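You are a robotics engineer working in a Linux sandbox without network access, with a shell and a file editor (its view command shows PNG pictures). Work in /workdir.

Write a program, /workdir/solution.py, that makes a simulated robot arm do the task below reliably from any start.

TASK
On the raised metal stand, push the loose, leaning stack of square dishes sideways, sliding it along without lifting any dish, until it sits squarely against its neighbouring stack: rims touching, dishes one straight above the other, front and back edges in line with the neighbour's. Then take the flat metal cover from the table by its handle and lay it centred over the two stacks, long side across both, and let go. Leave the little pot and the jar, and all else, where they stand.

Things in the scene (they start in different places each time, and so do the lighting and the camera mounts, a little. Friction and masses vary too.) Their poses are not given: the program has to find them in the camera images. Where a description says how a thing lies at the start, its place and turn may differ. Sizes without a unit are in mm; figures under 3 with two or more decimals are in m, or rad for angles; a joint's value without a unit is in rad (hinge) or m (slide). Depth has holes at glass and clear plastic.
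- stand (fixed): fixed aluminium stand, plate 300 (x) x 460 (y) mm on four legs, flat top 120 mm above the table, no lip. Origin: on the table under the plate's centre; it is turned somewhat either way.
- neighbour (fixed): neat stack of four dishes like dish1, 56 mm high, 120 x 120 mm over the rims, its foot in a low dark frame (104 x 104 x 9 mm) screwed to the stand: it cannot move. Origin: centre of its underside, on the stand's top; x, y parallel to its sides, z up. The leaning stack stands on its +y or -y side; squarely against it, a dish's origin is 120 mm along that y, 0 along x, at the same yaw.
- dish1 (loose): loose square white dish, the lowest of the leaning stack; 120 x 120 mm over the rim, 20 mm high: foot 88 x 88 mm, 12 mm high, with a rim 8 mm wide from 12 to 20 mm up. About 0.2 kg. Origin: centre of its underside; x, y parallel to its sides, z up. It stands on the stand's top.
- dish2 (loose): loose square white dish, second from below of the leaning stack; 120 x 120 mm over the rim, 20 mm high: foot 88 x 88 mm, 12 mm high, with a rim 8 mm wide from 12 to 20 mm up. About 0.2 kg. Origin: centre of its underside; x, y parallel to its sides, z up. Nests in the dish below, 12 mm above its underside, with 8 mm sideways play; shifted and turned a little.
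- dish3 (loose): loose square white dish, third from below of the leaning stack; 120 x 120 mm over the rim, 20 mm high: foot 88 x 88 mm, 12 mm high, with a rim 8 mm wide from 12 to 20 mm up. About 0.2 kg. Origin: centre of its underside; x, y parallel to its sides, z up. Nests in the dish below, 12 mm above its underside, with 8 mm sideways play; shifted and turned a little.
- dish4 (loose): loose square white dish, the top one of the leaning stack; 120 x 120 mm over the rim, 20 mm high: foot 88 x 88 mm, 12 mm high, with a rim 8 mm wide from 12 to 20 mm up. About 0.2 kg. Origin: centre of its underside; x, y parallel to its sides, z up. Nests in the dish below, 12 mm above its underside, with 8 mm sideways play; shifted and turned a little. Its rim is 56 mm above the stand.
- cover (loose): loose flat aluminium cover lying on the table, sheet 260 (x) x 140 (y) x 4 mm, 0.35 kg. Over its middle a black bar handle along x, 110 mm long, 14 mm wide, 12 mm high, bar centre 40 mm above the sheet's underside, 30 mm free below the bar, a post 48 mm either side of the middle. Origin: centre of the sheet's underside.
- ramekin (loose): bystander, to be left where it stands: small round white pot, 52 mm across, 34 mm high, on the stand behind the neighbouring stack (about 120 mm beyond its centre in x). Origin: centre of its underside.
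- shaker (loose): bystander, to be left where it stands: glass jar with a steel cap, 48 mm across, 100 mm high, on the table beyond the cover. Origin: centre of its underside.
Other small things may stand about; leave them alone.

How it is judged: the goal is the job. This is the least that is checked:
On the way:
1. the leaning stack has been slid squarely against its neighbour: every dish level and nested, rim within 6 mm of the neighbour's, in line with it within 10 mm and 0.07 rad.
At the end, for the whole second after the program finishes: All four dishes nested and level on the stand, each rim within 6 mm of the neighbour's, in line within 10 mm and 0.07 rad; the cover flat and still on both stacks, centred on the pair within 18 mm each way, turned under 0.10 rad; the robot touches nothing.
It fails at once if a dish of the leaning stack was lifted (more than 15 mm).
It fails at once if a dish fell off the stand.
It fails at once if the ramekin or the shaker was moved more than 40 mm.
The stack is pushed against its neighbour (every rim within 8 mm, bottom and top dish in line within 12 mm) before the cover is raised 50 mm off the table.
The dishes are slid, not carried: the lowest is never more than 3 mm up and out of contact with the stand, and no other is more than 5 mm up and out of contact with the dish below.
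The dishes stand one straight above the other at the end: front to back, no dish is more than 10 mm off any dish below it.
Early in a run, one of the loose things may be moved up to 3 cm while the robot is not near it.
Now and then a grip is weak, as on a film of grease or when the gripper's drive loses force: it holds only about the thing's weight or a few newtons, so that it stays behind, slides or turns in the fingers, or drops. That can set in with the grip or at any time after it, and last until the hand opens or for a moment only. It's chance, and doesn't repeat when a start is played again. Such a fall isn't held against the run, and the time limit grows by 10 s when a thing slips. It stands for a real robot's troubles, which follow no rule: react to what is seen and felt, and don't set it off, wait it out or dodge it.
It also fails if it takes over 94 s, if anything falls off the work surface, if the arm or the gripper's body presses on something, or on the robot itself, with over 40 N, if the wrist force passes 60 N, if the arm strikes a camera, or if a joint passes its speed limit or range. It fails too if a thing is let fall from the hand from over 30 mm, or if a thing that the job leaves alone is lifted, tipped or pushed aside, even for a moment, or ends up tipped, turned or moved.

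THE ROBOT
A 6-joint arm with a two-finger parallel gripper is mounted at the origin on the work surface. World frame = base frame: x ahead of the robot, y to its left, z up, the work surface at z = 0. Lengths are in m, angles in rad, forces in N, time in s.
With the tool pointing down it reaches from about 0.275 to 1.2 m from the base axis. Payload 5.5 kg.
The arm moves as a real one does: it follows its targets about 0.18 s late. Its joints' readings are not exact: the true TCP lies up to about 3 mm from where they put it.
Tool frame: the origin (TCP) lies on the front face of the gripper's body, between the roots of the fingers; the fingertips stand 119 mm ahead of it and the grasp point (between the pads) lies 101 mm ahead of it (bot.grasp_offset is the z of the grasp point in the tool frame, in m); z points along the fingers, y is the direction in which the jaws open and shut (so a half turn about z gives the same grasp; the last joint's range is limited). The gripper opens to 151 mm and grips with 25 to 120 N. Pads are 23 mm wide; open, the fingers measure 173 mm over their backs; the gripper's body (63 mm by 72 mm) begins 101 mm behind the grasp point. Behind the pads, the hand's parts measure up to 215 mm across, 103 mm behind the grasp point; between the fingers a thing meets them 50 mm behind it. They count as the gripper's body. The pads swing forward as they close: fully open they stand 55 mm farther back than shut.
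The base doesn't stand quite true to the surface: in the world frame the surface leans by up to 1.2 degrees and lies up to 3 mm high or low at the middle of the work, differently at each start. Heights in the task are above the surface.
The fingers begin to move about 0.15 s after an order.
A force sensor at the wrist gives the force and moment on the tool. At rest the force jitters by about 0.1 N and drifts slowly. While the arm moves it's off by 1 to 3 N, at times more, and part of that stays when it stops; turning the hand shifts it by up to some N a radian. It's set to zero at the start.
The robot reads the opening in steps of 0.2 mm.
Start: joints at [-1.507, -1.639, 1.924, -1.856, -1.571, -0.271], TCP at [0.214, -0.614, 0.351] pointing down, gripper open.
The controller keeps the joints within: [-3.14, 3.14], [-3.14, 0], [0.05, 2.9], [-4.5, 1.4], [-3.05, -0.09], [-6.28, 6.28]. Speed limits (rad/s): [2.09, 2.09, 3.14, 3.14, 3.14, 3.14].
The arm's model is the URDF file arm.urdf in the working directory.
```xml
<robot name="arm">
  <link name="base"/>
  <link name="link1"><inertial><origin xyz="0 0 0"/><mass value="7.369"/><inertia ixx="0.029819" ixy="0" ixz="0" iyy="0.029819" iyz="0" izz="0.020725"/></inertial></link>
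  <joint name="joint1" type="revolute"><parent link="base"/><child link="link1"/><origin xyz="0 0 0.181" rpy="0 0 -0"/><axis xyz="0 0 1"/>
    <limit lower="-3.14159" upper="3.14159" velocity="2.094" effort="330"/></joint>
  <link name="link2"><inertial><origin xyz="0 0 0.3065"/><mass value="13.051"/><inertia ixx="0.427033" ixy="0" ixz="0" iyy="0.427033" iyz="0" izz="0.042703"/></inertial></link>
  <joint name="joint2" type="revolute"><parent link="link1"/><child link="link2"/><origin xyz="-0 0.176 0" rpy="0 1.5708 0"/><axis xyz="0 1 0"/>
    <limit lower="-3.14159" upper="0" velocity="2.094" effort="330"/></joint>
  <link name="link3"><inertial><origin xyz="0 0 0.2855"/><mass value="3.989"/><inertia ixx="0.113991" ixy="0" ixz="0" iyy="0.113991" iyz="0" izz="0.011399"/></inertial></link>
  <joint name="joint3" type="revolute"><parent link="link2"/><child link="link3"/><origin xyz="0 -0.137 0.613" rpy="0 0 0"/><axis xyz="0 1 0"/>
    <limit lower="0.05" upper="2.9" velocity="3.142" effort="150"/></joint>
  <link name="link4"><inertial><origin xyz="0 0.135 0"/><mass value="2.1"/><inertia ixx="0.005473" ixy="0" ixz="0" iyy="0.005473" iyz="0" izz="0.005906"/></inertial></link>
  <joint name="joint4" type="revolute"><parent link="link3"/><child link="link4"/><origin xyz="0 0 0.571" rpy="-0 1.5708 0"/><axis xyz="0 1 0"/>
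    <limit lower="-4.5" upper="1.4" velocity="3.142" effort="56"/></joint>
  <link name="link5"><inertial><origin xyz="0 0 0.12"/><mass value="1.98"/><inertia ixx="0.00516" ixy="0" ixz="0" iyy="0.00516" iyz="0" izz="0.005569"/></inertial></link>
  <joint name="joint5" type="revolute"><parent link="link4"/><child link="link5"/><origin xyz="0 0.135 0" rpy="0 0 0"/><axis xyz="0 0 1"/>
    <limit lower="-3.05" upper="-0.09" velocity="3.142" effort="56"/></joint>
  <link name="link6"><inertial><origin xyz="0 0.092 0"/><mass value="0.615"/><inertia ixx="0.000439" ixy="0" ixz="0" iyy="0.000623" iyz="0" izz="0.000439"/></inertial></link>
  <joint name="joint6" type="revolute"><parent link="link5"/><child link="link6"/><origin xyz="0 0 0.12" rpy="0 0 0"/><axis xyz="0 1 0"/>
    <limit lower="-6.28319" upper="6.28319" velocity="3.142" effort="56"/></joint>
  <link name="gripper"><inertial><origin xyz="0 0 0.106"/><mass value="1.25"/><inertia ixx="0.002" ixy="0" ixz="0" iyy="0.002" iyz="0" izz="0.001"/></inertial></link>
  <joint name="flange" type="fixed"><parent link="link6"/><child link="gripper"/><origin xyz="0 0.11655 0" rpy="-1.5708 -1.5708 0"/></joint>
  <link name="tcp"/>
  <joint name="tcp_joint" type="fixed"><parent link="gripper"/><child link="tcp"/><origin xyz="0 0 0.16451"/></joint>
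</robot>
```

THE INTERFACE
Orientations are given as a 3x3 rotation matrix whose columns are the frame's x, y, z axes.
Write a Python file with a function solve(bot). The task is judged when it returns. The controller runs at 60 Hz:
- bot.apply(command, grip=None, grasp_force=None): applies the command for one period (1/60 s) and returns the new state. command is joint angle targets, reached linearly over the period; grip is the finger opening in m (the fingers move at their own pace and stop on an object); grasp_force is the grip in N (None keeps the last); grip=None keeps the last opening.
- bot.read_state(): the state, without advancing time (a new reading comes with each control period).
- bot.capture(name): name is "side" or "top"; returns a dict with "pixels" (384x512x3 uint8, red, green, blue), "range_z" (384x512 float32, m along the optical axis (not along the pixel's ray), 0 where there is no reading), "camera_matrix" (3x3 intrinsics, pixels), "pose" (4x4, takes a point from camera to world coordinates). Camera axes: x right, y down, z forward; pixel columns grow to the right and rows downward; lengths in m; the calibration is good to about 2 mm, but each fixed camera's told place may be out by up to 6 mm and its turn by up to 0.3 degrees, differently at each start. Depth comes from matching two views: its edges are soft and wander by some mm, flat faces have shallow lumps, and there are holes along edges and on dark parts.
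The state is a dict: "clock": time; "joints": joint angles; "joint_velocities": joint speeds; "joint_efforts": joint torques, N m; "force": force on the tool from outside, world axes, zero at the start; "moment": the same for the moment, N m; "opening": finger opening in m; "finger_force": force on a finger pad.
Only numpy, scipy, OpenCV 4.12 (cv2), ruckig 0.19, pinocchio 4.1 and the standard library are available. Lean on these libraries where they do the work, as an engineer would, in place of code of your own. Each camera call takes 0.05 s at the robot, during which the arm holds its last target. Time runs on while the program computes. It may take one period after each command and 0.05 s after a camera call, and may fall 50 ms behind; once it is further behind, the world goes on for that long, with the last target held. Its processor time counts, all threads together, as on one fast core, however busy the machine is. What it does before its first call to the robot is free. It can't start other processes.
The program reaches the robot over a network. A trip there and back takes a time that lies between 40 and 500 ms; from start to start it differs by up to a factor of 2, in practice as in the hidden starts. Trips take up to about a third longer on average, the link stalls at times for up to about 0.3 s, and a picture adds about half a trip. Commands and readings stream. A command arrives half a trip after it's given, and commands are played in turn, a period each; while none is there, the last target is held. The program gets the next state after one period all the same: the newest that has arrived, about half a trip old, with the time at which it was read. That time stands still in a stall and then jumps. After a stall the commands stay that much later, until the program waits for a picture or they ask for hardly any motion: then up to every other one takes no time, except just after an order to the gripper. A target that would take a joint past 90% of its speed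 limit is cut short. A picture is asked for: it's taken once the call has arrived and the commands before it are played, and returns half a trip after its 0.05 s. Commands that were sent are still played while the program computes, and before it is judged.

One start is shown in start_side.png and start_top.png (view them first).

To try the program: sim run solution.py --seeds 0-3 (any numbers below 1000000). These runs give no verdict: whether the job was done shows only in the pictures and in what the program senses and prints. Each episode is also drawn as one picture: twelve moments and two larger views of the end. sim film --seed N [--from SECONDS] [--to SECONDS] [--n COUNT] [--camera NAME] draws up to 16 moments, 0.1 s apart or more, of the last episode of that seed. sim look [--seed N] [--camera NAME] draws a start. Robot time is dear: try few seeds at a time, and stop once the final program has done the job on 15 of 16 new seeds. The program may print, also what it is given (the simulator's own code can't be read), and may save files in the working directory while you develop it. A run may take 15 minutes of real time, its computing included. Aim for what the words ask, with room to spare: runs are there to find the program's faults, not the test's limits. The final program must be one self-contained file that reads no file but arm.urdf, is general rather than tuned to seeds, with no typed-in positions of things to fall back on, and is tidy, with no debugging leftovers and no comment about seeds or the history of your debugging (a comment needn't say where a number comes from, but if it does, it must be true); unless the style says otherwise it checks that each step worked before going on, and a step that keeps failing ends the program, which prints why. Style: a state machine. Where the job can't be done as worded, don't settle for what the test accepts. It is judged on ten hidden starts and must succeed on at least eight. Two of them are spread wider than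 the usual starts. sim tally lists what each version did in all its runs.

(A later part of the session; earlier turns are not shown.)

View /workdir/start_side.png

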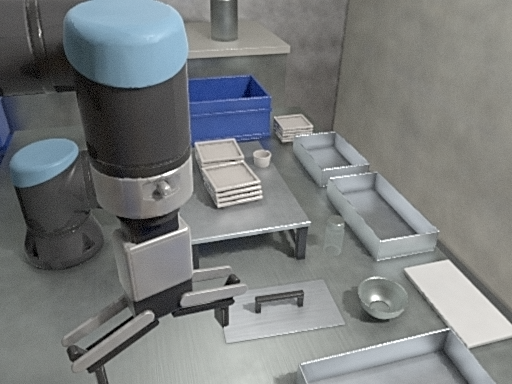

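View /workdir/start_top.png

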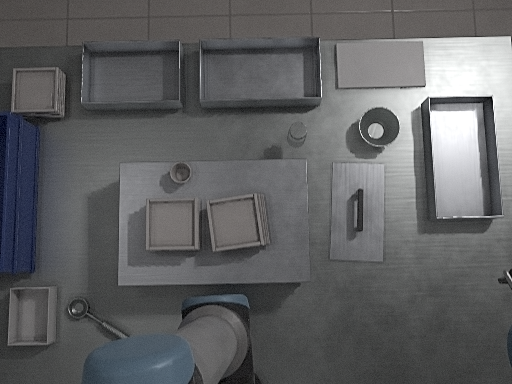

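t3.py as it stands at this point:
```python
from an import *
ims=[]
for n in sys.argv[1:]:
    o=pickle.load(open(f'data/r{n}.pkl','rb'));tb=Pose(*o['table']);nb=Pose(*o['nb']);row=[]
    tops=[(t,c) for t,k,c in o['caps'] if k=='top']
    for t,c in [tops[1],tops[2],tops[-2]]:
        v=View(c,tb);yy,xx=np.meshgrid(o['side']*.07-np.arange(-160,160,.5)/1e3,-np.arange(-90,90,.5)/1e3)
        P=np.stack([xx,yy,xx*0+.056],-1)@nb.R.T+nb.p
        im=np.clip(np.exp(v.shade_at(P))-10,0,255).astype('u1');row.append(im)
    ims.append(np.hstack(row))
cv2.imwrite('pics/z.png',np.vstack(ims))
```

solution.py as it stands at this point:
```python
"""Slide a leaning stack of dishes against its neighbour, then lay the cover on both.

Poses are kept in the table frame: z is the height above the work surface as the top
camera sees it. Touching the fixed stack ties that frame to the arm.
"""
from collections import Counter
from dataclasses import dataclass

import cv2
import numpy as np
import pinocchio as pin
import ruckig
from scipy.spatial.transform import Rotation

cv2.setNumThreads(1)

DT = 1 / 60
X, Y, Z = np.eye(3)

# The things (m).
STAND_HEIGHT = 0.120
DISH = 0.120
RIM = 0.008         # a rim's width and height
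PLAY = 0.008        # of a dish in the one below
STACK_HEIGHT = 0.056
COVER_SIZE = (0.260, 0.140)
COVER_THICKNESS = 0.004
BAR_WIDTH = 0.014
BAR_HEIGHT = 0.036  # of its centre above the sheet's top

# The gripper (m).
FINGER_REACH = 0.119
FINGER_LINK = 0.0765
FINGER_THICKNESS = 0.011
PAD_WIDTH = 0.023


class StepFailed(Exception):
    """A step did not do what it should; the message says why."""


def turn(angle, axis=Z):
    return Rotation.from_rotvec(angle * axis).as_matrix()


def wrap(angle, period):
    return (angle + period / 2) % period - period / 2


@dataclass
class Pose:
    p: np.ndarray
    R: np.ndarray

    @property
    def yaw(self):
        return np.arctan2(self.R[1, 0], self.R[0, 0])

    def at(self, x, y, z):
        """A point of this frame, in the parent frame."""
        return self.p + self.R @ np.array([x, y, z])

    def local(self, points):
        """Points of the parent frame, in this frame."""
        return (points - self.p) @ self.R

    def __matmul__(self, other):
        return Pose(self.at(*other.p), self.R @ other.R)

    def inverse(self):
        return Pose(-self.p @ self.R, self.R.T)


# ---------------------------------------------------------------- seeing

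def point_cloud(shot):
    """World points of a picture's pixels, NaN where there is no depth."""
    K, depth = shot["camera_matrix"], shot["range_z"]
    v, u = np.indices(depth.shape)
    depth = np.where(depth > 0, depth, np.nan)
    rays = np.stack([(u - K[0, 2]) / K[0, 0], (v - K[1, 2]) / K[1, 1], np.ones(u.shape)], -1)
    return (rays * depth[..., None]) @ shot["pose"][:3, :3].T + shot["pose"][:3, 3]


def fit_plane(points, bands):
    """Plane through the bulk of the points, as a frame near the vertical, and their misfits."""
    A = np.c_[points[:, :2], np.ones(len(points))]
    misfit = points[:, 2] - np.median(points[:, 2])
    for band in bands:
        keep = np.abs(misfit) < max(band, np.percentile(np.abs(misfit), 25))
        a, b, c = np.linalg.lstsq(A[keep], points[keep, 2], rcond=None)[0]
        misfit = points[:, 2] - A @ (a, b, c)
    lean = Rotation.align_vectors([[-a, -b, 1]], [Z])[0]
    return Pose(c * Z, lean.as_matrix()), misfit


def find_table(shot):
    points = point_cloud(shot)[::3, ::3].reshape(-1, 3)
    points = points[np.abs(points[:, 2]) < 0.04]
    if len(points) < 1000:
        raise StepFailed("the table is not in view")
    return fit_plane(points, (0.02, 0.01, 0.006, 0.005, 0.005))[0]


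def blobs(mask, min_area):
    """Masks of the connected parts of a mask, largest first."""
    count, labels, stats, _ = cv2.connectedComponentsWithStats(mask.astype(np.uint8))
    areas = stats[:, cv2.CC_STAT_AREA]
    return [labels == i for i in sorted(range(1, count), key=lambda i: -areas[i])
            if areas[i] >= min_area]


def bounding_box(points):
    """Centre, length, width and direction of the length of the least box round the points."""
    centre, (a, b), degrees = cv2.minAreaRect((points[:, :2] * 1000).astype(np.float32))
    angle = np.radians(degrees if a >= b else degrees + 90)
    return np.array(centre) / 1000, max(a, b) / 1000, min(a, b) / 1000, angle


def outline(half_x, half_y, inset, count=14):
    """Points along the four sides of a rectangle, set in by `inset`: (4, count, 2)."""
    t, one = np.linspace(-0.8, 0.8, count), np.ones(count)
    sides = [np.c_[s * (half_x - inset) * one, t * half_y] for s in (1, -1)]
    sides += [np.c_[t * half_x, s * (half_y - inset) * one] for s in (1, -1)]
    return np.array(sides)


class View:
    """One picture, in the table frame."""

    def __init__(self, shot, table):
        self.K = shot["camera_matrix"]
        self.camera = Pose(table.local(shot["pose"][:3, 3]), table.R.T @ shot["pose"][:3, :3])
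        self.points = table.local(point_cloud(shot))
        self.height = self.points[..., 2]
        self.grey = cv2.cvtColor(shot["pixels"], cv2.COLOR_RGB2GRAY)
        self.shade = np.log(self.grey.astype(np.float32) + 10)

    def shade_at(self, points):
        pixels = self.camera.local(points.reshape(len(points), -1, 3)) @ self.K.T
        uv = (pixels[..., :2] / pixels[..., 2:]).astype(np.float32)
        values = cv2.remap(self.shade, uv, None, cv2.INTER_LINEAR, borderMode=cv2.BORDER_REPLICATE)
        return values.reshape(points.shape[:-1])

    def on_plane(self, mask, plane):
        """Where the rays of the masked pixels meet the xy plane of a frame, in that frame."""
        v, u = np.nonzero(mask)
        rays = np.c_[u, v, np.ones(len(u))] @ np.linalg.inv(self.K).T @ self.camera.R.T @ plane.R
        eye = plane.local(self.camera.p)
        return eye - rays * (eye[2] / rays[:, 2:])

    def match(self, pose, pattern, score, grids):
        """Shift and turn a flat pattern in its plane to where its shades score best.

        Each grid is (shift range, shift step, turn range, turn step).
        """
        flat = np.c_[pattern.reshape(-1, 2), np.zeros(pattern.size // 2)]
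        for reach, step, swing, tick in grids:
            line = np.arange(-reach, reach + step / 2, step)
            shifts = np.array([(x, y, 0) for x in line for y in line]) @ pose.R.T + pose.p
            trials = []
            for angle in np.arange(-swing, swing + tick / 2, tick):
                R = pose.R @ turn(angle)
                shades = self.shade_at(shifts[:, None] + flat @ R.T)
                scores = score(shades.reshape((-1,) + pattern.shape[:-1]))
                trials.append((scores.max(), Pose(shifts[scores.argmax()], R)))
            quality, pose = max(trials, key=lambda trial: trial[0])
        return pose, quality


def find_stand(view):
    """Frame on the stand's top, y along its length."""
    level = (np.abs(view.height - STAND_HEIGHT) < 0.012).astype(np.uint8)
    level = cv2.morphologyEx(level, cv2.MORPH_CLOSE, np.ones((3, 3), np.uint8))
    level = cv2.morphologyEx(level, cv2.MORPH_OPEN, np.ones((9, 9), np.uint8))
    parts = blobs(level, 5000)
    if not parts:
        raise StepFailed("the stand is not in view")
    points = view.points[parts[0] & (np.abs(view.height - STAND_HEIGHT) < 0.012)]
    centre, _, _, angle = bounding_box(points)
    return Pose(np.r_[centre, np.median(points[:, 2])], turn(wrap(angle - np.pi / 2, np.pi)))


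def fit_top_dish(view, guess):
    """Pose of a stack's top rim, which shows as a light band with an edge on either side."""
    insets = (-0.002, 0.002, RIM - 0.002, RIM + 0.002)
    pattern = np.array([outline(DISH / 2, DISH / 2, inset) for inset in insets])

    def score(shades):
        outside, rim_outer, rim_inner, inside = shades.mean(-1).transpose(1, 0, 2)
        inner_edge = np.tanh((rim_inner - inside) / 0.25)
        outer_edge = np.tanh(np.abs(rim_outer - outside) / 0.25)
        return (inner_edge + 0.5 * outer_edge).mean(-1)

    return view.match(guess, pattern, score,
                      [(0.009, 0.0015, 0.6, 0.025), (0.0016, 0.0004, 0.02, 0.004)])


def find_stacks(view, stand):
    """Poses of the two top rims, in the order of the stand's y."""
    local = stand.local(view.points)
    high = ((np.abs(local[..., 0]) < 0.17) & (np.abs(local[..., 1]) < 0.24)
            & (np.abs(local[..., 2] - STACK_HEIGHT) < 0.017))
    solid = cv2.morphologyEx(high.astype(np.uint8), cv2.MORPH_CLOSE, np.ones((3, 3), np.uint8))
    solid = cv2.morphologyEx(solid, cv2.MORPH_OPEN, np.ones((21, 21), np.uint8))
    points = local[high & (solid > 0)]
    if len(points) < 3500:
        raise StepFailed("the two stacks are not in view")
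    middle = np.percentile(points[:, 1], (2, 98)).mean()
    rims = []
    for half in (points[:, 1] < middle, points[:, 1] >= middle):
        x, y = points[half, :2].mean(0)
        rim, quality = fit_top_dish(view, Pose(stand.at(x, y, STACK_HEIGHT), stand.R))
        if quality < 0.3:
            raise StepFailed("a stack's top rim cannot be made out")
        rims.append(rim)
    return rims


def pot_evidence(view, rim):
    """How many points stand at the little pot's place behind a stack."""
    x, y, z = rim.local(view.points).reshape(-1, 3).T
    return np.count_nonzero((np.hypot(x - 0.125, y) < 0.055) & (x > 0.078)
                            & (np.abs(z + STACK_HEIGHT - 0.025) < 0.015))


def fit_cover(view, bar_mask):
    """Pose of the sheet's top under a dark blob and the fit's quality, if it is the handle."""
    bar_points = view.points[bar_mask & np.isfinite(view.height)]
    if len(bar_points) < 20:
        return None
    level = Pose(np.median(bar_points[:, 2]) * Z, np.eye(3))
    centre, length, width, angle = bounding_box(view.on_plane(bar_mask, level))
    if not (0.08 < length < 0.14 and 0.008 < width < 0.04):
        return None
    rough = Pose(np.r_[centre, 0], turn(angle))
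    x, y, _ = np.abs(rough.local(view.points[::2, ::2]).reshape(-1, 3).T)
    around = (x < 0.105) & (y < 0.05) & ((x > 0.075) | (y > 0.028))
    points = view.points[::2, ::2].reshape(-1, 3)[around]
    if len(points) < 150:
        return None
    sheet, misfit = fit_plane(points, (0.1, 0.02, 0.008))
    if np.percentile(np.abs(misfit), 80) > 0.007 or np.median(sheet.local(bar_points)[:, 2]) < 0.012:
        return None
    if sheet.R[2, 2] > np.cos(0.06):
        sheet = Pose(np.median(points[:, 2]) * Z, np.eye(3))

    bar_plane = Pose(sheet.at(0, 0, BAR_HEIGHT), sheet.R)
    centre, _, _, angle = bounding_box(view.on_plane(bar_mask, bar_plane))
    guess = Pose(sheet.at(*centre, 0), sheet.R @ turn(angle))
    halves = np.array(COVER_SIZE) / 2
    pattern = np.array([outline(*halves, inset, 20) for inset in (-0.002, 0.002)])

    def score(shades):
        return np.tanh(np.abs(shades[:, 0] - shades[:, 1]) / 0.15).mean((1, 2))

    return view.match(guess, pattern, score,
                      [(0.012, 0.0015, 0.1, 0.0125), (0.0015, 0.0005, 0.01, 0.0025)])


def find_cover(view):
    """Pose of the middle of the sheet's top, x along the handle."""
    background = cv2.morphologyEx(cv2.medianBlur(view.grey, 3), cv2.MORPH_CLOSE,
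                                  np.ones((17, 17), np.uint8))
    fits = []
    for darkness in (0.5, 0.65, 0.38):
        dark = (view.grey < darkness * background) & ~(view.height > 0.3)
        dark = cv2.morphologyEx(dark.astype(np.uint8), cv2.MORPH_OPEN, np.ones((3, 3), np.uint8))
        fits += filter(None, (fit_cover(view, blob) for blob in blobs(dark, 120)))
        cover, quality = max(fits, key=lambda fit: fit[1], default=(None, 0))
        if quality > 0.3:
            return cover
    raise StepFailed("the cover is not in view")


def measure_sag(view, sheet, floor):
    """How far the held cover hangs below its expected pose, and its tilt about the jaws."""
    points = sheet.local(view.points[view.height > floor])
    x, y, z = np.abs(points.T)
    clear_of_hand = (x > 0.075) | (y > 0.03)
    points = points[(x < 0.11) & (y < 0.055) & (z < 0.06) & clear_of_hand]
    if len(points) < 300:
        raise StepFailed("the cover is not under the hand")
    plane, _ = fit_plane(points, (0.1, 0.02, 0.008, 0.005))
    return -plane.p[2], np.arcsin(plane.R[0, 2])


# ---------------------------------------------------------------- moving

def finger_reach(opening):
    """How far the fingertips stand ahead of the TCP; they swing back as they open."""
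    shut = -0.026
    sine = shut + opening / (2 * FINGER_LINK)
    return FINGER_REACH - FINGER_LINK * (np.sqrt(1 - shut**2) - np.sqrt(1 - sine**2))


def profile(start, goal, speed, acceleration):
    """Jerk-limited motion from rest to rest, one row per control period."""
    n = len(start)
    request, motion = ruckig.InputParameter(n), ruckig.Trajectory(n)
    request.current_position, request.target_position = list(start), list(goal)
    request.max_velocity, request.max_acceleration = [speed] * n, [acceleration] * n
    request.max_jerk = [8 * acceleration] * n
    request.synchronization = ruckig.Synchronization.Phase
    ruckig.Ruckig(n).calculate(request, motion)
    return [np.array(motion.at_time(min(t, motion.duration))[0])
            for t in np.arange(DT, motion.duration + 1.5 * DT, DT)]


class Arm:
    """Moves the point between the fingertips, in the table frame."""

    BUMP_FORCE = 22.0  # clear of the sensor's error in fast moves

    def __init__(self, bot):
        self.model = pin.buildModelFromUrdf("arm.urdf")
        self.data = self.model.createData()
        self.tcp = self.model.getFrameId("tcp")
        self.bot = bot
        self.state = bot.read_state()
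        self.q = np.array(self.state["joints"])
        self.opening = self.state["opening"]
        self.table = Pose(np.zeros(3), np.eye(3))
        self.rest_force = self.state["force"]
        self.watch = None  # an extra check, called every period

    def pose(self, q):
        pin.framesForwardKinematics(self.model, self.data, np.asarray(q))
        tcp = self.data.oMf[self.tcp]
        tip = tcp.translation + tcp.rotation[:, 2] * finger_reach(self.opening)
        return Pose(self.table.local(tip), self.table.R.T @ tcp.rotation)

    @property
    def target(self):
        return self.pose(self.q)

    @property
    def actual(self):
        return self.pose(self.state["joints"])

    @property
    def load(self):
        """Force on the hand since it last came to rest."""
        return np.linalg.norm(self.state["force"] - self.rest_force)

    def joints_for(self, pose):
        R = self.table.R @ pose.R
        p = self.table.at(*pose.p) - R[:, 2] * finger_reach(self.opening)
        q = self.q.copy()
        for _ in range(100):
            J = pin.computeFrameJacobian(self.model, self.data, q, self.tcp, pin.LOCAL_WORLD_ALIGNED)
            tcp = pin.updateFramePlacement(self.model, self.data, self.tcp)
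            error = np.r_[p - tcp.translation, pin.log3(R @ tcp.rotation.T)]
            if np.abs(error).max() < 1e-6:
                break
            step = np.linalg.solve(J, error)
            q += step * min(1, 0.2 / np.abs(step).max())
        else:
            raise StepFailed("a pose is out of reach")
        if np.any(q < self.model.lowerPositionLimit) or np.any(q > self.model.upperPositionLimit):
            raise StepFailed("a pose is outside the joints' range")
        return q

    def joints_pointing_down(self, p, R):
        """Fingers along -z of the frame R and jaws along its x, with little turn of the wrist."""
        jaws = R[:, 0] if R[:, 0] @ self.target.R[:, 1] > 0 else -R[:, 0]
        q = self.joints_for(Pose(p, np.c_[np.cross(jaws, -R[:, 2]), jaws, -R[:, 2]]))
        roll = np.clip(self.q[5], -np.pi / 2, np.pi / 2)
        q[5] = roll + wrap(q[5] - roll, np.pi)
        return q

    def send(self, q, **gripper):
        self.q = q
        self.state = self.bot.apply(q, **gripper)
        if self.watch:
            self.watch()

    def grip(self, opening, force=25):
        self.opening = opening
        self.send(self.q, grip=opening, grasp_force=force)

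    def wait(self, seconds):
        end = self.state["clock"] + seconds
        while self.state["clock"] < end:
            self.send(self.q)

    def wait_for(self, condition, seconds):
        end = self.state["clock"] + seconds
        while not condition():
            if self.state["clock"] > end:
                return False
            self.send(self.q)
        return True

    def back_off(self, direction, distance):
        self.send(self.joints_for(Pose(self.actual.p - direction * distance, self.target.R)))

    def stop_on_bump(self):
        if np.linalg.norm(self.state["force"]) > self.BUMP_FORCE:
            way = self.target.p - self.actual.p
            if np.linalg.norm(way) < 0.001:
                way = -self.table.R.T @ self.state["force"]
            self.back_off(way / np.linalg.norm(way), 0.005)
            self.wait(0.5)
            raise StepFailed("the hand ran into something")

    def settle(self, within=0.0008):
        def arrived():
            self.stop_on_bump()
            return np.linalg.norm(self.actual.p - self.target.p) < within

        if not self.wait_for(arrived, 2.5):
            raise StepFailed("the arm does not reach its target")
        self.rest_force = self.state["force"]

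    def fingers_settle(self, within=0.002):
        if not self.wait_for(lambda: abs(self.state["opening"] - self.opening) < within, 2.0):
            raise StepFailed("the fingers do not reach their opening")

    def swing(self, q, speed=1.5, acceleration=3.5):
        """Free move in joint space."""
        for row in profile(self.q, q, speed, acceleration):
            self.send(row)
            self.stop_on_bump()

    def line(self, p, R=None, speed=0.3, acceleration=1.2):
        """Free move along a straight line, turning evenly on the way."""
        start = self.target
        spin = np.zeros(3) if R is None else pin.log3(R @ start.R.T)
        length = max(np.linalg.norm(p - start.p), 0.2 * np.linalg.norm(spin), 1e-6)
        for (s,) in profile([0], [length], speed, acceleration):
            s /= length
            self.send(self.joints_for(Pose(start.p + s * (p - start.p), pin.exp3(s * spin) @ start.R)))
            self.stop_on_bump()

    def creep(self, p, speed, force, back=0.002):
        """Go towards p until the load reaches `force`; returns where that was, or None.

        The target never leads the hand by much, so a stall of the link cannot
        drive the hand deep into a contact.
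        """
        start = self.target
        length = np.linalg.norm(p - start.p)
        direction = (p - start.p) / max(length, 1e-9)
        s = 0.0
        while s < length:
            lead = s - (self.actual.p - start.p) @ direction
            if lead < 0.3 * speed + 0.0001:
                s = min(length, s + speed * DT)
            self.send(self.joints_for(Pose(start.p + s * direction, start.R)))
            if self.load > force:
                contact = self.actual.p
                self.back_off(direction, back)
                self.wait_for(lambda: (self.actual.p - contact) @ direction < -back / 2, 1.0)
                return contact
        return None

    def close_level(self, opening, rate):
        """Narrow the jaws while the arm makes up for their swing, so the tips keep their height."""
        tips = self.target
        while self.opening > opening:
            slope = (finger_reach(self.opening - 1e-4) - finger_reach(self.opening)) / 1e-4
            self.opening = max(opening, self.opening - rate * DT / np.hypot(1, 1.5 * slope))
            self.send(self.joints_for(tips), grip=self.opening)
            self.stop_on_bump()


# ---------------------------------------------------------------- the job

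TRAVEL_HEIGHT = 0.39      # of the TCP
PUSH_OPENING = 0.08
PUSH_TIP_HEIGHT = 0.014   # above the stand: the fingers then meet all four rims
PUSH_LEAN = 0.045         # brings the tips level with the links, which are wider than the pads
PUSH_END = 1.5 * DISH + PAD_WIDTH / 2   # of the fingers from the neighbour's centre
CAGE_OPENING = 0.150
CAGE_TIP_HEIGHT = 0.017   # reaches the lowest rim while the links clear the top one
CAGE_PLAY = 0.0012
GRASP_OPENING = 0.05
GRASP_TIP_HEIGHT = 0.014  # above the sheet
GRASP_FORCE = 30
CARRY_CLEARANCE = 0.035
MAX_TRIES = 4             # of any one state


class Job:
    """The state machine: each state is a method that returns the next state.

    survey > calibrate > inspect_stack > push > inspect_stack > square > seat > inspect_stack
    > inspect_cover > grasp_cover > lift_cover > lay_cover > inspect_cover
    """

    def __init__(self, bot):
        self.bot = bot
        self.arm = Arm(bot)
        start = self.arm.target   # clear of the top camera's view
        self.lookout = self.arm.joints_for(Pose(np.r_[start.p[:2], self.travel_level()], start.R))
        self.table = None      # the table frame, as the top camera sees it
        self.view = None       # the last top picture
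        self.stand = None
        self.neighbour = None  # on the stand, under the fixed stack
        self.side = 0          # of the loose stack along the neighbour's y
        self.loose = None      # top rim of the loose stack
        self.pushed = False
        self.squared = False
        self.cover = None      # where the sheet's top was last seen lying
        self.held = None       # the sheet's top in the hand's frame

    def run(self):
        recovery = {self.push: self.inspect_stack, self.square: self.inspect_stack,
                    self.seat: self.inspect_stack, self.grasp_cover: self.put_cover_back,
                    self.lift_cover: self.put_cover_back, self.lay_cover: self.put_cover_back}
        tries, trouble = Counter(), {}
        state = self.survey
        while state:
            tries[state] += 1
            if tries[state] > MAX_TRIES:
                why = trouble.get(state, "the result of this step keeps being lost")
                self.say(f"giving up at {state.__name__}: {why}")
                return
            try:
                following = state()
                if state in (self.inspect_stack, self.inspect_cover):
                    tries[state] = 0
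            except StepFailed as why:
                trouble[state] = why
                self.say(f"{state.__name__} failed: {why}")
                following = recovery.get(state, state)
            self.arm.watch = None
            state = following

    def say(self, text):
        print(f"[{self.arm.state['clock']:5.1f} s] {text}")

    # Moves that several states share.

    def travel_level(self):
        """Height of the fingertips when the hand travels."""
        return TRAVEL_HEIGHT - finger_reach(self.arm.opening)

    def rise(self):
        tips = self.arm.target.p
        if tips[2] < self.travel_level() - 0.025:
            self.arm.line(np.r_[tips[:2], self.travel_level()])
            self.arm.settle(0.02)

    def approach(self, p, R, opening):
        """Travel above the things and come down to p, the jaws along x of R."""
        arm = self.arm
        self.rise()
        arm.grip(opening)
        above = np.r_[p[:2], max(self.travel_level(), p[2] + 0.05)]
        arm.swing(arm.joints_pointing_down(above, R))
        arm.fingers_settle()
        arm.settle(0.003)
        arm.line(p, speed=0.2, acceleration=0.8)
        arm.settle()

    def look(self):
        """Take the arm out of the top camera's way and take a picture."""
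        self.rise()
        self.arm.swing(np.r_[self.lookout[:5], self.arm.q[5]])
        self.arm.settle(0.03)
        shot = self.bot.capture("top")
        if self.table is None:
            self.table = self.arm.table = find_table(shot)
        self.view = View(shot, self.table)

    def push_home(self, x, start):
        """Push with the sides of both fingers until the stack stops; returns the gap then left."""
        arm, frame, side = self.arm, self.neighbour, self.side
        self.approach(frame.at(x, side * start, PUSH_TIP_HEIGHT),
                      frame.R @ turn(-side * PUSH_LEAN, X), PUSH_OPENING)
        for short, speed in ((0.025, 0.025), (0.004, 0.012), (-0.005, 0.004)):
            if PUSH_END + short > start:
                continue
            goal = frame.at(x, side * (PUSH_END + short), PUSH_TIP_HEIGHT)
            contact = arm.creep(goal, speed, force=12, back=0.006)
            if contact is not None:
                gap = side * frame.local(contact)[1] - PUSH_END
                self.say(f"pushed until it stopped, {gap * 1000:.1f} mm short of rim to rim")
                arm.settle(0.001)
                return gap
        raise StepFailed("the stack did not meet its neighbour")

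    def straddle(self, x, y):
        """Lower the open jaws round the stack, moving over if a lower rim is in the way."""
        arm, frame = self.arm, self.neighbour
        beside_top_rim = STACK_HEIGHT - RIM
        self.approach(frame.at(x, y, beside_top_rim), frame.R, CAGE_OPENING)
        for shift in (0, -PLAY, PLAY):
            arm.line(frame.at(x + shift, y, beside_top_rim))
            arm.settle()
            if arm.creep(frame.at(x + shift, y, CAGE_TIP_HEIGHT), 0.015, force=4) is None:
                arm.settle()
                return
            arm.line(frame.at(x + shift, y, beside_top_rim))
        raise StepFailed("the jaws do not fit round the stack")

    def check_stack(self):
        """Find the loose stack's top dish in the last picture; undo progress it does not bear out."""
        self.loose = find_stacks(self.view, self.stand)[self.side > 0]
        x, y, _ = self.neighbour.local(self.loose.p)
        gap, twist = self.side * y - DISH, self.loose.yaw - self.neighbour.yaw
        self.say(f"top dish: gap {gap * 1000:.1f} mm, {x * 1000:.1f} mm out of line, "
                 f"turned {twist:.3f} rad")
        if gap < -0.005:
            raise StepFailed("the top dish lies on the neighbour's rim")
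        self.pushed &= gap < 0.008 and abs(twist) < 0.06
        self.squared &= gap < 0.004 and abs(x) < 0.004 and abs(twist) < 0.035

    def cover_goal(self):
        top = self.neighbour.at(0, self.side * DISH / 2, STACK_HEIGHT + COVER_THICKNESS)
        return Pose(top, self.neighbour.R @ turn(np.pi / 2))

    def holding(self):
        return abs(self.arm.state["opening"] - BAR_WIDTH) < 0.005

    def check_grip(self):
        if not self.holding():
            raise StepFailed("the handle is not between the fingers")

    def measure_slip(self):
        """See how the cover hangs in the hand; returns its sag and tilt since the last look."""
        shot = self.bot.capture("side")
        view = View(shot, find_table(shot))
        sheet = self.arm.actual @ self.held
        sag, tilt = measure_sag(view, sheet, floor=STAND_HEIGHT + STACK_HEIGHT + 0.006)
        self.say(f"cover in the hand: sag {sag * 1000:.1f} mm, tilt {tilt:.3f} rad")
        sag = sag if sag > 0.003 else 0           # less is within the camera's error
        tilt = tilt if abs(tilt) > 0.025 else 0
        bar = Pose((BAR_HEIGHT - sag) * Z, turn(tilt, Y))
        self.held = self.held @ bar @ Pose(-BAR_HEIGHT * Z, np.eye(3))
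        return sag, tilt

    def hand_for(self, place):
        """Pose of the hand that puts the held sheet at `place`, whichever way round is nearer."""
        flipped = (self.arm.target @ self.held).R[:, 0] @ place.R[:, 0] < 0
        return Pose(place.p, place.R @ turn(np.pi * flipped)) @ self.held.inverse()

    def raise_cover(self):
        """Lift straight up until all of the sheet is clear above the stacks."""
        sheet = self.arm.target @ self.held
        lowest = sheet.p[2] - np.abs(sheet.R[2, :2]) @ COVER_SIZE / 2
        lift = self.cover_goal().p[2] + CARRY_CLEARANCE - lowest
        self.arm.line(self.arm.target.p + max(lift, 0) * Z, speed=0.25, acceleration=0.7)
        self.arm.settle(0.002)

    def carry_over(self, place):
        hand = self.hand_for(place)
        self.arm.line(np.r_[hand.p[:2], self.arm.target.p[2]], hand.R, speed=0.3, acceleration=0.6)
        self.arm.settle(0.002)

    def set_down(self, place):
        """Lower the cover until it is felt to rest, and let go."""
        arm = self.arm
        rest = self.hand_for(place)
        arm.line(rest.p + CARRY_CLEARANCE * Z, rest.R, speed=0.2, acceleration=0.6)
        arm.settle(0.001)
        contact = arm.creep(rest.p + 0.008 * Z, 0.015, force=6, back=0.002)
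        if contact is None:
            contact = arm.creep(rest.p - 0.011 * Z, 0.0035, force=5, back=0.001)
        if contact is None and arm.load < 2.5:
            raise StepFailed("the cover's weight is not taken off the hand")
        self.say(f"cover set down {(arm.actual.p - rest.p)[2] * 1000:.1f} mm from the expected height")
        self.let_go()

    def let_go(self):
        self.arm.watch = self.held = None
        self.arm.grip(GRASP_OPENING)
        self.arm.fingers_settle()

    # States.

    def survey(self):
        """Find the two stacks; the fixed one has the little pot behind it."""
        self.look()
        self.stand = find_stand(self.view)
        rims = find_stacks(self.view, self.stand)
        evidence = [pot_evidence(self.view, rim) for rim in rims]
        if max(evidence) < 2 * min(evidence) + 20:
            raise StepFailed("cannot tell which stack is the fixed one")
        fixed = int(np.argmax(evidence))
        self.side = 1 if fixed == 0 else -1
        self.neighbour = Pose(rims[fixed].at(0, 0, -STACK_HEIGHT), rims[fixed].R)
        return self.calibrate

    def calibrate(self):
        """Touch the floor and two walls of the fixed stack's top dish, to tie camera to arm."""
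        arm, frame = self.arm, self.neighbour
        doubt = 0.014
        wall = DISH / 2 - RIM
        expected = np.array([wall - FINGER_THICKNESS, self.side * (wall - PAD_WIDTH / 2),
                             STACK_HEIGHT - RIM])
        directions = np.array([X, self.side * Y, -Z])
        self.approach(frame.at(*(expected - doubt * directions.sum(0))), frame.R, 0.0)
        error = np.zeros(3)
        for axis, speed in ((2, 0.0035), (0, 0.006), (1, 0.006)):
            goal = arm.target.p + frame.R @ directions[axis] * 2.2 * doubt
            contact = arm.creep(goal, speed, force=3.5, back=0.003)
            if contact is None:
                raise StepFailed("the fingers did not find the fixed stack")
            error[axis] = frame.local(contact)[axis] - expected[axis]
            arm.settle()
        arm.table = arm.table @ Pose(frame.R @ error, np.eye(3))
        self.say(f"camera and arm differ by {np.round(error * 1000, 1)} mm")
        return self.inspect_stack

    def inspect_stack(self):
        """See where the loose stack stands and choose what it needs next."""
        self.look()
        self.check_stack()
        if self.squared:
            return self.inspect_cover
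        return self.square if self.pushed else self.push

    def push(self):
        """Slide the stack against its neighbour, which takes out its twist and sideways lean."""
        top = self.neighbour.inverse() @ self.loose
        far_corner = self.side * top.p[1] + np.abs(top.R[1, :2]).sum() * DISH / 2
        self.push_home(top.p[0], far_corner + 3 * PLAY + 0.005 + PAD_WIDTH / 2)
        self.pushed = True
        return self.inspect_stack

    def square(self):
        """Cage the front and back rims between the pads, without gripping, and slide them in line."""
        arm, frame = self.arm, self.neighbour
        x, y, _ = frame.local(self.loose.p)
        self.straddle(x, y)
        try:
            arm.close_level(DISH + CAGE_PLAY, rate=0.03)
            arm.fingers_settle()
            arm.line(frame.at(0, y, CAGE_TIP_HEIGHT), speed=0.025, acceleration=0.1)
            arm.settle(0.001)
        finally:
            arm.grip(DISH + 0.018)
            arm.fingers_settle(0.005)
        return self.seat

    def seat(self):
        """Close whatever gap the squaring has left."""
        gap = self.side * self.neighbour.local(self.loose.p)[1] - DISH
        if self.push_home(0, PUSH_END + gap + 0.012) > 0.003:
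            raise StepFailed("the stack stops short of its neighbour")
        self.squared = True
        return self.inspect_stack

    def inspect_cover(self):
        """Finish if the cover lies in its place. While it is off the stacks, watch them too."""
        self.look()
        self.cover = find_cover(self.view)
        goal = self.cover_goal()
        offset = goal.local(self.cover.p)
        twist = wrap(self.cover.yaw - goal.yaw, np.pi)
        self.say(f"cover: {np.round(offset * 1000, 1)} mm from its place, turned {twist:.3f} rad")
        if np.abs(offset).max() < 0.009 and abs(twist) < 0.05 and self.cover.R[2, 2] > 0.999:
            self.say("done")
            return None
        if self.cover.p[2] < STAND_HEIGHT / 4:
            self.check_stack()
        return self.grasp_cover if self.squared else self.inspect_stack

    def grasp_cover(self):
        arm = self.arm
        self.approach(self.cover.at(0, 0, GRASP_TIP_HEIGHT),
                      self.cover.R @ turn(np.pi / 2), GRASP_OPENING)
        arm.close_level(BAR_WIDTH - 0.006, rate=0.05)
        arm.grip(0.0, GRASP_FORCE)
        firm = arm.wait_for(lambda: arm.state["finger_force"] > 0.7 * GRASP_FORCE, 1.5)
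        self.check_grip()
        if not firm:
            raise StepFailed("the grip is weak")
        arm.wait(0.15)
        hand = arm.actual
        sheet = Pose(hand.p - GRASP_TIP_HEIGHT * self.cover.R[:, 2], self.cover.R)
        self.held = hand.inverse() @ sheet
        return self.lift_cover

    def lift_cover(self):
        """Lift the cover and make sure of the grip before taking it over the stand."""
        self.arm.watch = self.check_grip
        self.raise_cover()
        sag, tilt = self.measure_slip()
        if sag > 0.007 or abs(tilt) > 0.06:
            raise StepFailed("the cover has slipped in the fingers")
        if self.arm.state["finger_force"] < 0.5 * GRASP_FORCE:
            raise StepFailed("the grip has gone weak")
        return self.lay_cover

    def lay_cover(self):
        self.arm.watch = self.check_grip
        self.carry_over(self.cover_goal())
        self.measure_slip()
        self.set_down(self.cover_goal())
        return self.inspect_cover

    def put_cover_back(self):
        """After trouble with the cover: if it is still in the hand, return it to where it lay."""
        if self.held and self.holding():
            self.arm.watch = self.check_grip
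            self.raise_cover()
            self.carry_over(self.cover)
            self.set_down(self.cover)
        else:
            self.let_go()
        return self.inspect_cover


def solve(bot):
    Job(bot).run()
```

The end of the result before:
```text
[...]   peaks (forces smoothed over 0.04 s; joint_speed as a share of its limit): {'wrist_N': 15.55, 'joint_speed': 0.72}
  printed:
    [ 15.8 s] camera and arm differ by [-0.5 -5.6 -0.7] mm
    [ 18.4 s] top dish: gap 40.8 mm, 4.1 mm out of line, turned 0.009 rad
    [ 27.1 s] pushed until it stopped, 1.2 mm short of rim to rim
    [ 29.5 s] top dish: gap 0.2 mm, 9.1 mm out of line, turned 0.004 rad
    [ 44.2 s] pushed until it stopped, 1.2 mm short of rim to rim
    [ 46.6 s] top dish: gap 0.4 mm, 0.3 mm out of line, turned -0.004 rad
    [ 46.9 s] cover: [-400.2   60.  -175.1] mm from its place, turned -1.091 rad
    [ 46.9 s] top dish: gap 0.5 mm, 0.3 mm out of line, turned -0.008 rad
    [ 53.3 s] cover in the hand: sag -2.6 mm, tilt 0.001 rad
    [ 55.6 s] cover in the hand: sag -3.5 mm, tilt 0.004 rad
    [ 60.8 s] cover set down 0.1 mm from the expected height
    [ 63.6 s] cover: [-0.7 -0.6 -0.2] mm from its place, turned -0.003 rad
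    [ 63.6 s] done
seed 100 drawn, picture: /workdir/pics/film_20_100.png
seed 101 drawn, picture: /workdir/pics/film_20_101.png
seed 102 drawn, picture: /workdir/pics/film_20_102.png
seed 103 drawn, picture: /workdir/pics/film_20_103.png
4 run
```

```bash
cd /workdir; python3 - <<'E'
def rep(a,b):
    global s
    assert a in s,a
    s=s.replace(a,b)
s=open('part1.py').read()
rep('''    if np.percentile(np.abs(misfit), 80) > 0.007 or np.median(sheet.local(bar_points)[:, 2]) < 0.012:
        return None
''','''    flat = np.percentile(np.abs(misfit), 80) < 0.007
    raised = np.median(sheet.local(bar_points)[:, 2]) > 0.012
    if not (flat and raised):
        return None
''')
rep("    if sheet.R[2, 2] > np.cos(0.06):\n","    if sheet.R[2, 2] > np.cos(0.06):  # level, as far as the depth picture can tell\n")
open('part1.py','w').write(s)
s=open('part2.py').read()
rep('''        The target never leads the hand by much, so a stall of the link cannot
        drive the hand deep into a contact.
''','''        Once the target is well ahead of the hand it slows, and it waits while no readings
        come, so a stall of the link cannot drive the hand deep into a contact.
''')
rep('''        s = 0.0
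        while s < length:
            lead = s - (self.actual.p - start.p) @ direction
            if lead < 0.3 * speed + 0.0001:
                s = min(length, s + speed * DT)
''','''        s, clock = 0.0, self.state["clock"]
        while s < length:
            lead = s - (self.actual.p - start.p) @ direction
            if lead < 0.3 * speed:
                s += speed * DT
            elif self.state["clock"] > clock:
                s += 0.3 * speed * DT
            s, clock = min(s, length), self.state["clock"]
''')
rep('''            J = pin.computeFrameJacobian(self.model, self.data, q, self.tcp, pin.LOCAL_WORLD_ALIGNED)
''','''            J = pin.computeFrameJacobian(self.model, self.data, q, self.tcp,
                                         pin.LOCAL_WORLD_ALIGNED)
''')
rep('''            self.send(self.joints_for(Pose(start.p + s * (p - start.p), pin.exp3(s * spin) @ start.R)))
''','''            pose = Pose(start.p + s * (p - start.p), pin.exp3(s * spin) @ start.R)
            self.send(self.joints_for(pose))
''')
rep("Find the loose stack's top dish in the last picture; undo progress it does not bear out.","Find the loose top dish in the last picture and mark which steps must be redone.")
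rep('''        self.say(f"cover set down {(arm.actual.p - rest.p)[2] * 1000:.1f} mm from the expected height")
''','''        self.say(f"cover set down {(arm.actual.p - rest.p)[2] * 1000:.1f} mm higher than expected")
''')
rep("Cage the front and back rims between the pads, without gripping, and slide them in line.","Cage the front and back rims between the pads, ungripped, and slide them in line.")
rep("    shut = -0.026\n","    shut = -0.026  # sine of the links' angle when shut\n")
rep("        start = self.arm.target   # clear of the top camera's view\n","        start = self.arm.target  # the arm starts clear of the top camera's view\n")
rep('''    def grasp_cover(self):
''','''    def grasp_cover(self):
        """Close gently on the middle of the handle."""
''')
rep('''    def lay_cover(self):
''','''    def lay_cover(self):
        """Carry the cover over the pair, allow for any slip on the way, and set it down."""
''')
open('part2.py','w').write(s)
E
cat part1.py part2.py > solution.py; awk 'length>100' solution.py
sed -i 's/tops\[1\],tops\[2\],tops\[-2\]/tops[1],tops[2],tops[3]/' t3.py; python3 t3.py 328608 334039 290790; sim run solution.py --seeds 200-207
```

View /workdir/pics/z.png

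```text
seed 200: ran (62.85 s, 0.58 s of it while the program computed)
  peaks (forces smoothed over 0.04 s; joint_speed as a share of its limit): {'wrist_N': 13.14, 'joint_speed': 0.72}
  printed:
    [ 13.2 s] camera and arm differ by [2.7 6.6 1.2] mm
    [ 15.7 s] top dish: gap 45.0 mm, -14.9 mm out of line, turned -0.104 rad
    [ 24.6 s] pushed until it stopped, 1.2 mm short of rim to rim
    [ 27.2 s] top dish: gap 0.6 mm, -18.3 mm out of line, turned 0.004 rad
    [ 42.0 s] pushed until it stopped, 1.3 mm short of rim to rim
    [ 44.5 s] top dish: gap 0.2 mm, -0.0 mm out of line, turned 0.000 rad
    [ 44.7 s] cover: [-405.1  -97.3 -177.2] mm from its place, turned -0.389 rad
    [ 44.7 s] top dish: gap 0.2 mm, -0.1 mm out of line, turned 0.000 rad
    [ 51.2 s] cover in the hand: sag -5.9 mm, tilt 0.024 rad
    [ 53.5 s] cover in the hand: sag -2.3 mm, tilt 0.021 rad
    [ 58.6 s] cover set down -0.1 mm higher than expected
    [ 61.4 s] cover: [ 1.5 -0.1 -0.1] mm from its place, turned -0.011 rad
    [ 61.4 s] done
seed 201: ran (60.76 s, 0.62 s of it while the program computed)
  peaks (forces smoothed over 0.04 s; joint_speed as a share of its limit): {'wrist_N': 14.55, 'joint_speed': 0.72}
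  printed:
    [ 11.7 s] camera and arm differ by [-1.7 -4.3 11.1] mm
    [ 14.0 s] top dish: gap 22.2 mm, 7.0 mm out of line, turned -0.009 rad
    [ 22.0 s] pushed until it stopped, 0.8 mm short of rim to rim
    [ 24.4 s] top dish: gap 1.6 mm, 8.6 mm out of line, turned -0.004 rad
    [ 38.6 s] pushed until it stopped, 0.8 mm short of rim to rim
    [ 40.9 s] top dish: gap 1.7 mm, 0.0 mm out of line, turned -0.017 rad
    [ 41.2 s] cover: [-566.    11.1 -177.4] mm from its place, turned 1.404 rad
    [ 41.2 s] top dish: gap 1.5 mm, -0.1 mm out of line, turned -0.013 rad
    [ 47.6 s] cover in the hand: sag -2.0 mm, tilt -0.004 rad
    [ 50.7 s] cover in the hand: sag -3.2 mm, tilt -0.003 rad
    [ 56.6 s] cover set down -2.5 mm higher than expected
    [ 59.3 s] cover: [ 1.8 -1.   0.4] mm from its place, turned -0.002 rad
    [ 59.3 s] done
seed 202: ran (65.94 s, 0.6 s of it while the program computed)
  peaks (forces smoothed over 0.04 s; joint_speed as a share of its limit): {'wrist_N': 12.9, 'joint_speed': 0.72}
  printed:
    [ 16.8 s] camera and arm differ by [ -1.7  -0.6 -10.3] mm
    [ 19.0 s] top dish: gap 52.5 mm, 10.4 mm out of line, turned -0.013 rad
    [ 29.2 s] pushed until it stopped, 1.0 mm short of rim to rim
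    [ 31.8 s] top dish: gap -1.8 mm, 8.8 mm out of line, turned -0.005 rad
    [ 45.9 s] pushed until it stopped, 1.0 mm short of rim to rim
    [ 48.6 s] top dish: gap -1.6 mm, 0.7 mm out of line, turned -0.008 rad
    [ 48.8 s] cover: [-324.7  161.  -174.5] mm from its place, turned 0.825 rad
    [ 48.8 s] top dish: gap -1.8 mm, 0.8 mm out of line, turned -0.009 rad
    [ 55.3 s] cover in the hand: sag 1.1 mm, tilt 0.009 rad
    [ 57.6 s] cover in the hand: sag 2.8 mm, tilt -0.003 rad
    [ 61.9 s] cover set down 3.9 mm higher than expected
    [ 64.5 s] cover: [-1.6  1.4  0.5] mm from its place, turned -0.013 rad
    [ 64.5 s] done
seed 203: ran (70.03 s, 0.59 s of it while the program computed)
  peaks (forces smoothed over 0.04 s; joint_speed as a share of its limit): {'wrist_N': 13.05, 'joint_speed': 0.72}
  printed:
    [ 18.0 s] camera and arm differ by [ 4.3 -5.6 -3.8] mm
    [ 20.5 s] top dish: gap 23.0 mm, 9.2 mm out of line, turned -0.092 rad
    [ 29.9 s] pushed until it stopped, 1.7 mm short of rim to rim
    [ 32.5 s] top dish: gap 0.8 mm, 2.9 mm out of line, turned 0.004 rad
    [ 47.4 s] pushed until it stopped, 1.6 mm short of rim to rim
    [ 49.9 s] top dish: gap 0.6 mm, 1.0 mm out of line, turned -0.005 rad
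    [ 50.2 s] cover: [-584.9   81.1 -175.8] mm from its place, turned 1.100 rad
    [ 50.2 s] top dish: gap 0.8 mm, 0.7 mm out of line, turned -0.005 rad
    [ 56.8 s] cover in the hand: sag -1.6 mm, tilt -0.005 rad
    [ 59.8 s] cover in the hand: sag -1.2 mm, tilt -0.011 rad
    [ 65.6 s] cover set down -1.6 mm higher than expected
    [ 68.5 s] cover: [ 3.5 -0.1 -1.3] mm from its place, turned -0.004 rad
    [ 68.5 s] done
seed 204: ran (68.77 s, 0.73 s of it while the program computed)
  peaks (forces smoothed over 0.04 s; joint_speed as a share of its limit): {'wrist_N': 13.27, 'joint_speed': 0.72}
  printed:
    [ 11.9 s] camera and arm differ by [-6.2  3.8  2. ] mm
    [ 14.3 s] top dish: gap 28.6 mm, 18.9 mm out of line, turned -0.117 rad
    [ 22.6 s] pushed until it stopped, 1.2 mm short of rim to rim
    [ 25.1 s] top dish: gap 0.1 mm, 11.2 mm out of line, turned -0.004 rad
    [ 39.3 s] pushed until it stopped, 1.2 mm short of rim to rim
    [ 41.8 s] top dish: gap 0.4 mm, 0.1 mm out of line, turned -0.009 rad
    [ 42.1 s] cover: [-594.1  -17.1 -175.7] mm from its place, turned 0.954 rad
    [ 42.1 s] top dish: gap 0.1 mm, 0.3 mm out of line, turned -0.009 rad
    [ 47.8 s] lift_cover failed: the handle is not between the fingers
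    [ 50.4 s] cover: [-593.7  -17.5 -176.7] mm from its place, turned 0.947 rad
    [ 50.4 s] top dish: gap 0.2 mm, 0.4 mm out of line, turned -0.009 rad
    [ 56.5 s] cover in the hand: sag -2.6 mm, tilt 0.000 rad
    [ 59.5 s] cover in the hand: sag -1.5 mm, tilt -0.012 rad
    [ 64.5 s] cover set down 0.2 mm higher than expected
    [ 67.3 s] cover: [ 2.7  0.7 -0.9] mm from its place, turned -0.014 rad
    [ 67.3 s] done
seed 205: ran (63.03 s, 0.58 s of it while the program computed)
  peaks (forces smoothed over 0.04 s; joint_speed as a share of its limit): {'wrist_N': 12.72, 'joint_speed': 0.72}
  printed:
    [ 13.0 s] camera and arm differ by [-1.9 -3.8  6.4] mm
    [ 15.6 s] top dish: gap 19.4 mm, -4.8 mm out of line, turned 0.017 rad
    [ 24.0 s] pushed until it stopped, 1.3 mm short of rim to rim
    [ 26.5 s] top dish: gap 0.9 mm, -2.0 mm out of line, turned 0.000 rad
    [ 40.6 s] pushed until it stopped, 1.3 mm short of rim to rim
    [ 43.1 s] top dish: gap 1.1 mm, -0.2 mm out of line, turned -0.004 rad
    [ 43.3 s] cover: [-552.6   38.3 -176.3] mm from its place, turned 1.033 rad
    [ 43.3 s] top dish: gap 0.7 mm, -0.5 mm out of line, turned 0.000 rad
    [ 50.0 s] cover in the hand: sag -1.0 mm, tilt -0.002 rad
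    [ 53.1 s] cover in the hand: sag 0.5 mm, tilt 0.001 rad
    [ 58.7 s] cover set down -0.5 mm higher than expected
    [ 61.6 s] cover: [ 2.5 -0.1  0.4] mm from its place, turned -0.001 rad
    [ 61.6 s] done
seed 206: ran (64.24 s, 0.59 s of it while the program computed)
  peaks (forces smoothed over 0.04 s; joint_speed as a share of its limit): {'wrist_N': 12.81, 'joint_speed': 0.72}
  printed:
    [ 14.4 s] camera and arm differ by [ 4.  -0.3  1.8] mm
    [ 16.6 s] top dish: gap 53.9 mm, -5.8 mm out of line, turned 0.129 rad
    [ 26.5 s] pushed until it stopped, 1.3 mm short of rim to rim
    [ 29.4 s] top dish: gap -0.8 mm, -14.3 mm out of line, turned -0.008 rad
    [ 43.8 s] pushed until it stopped, 1.2 mm short of rim to rim
    [ 46.5 s] top dish: gap -0.7 mm, -0.3 mm out of line, turned 0.004 rad
    [ 46.8 s] cover: [-404.7   32.7 -174.9] mm from its place, turned -0.350 rad
    [ 46.8 s] top dish: gap -0.8 mm, -0.8 mm out of line, turned -0.004 rad
    [ 53.0 s] cover in the hand: sag -1.0 mm, tilt -0.001 rad
    [ 55.4 s] cover in the hand: sag -0.2 mm, tilt -0.017 rad
    [ 60.1 s] cover set down 1.7 mm higher than expected
    [ 62.8 s] cover: [-3.1 -0.2 -0.5] mm from its place, turned -0.005 rad
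    [ 62.8 s] done
seed 207: ran (67.09 s, 0.57 s of it while the program computed)
  peaks (forces smoothed over 0.04 s; joint_speed as a share of its limit): {'wrist_N': 12.78, 'joint_speed': 0.72}
  printed:
    [ 17.4 s] camera and arm differ by [ 5.1 -1.  -8.3] mm
    [ 19.6 s] top dish: gap 46.1 mm, -6.2 mm out of line, turned -0.016 rad
    [ 29.1 s] pushed until it stopped, 1.1 mm short of rim to rim
    [ 31.8 s] top dish: gap -1.1 mm, -6.0 mm out of line, turned 0.000 rad
    [ 46.4 s] pushed until it stopped, 1.1 mm short of rim to rim
    [ 49.1 s] top dish: gap -0.8 mm, -0.4 mm out of line, turned -0.004 rad
    [ 49.4 s] cover: [-335.7  153.8 -175.2] mm from its place, turned 1.236 rad
    [ 49.4 s] top dish: gap -1.1 mm, -0.6 mm out of line, turned 0.000 rad
    [ 55.7 s] cover in the hand: sag -0.5 mm, tilt -0.004 rad
    [ 58.0 s] cover in the hand: sag 1.3 mm, tilt -0.003 rad
    [ 62.8 s] cover set down 1.3 mm higher than expected
    [ 65.6 s] cover: [ 2.  -1.1 -0.9] mm from its place, turned -0.013 rad
    [ 65.6 s] done
seed 200 drawn, picture: /workdir/pics/film_28_200.png
seed 201 drawn, picture: /workdir/pics/film_28_201.png
seed 202 drawn, picture: /workdir/pics/film_28_202.png
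seed 203 drawn, picture: /workdir/pics/film_28_203.png
seed 204 drawn, picture: /workdir/pics/film_28_204.png
seed 205 drawn, picture: /workdir/pics/film_28_205.png
seed 206 drawn, picture: /workdir/pics/film_28_206.png
seed 207 drawn, picture: /workdir/pics/film_28_207.png
8 run
```

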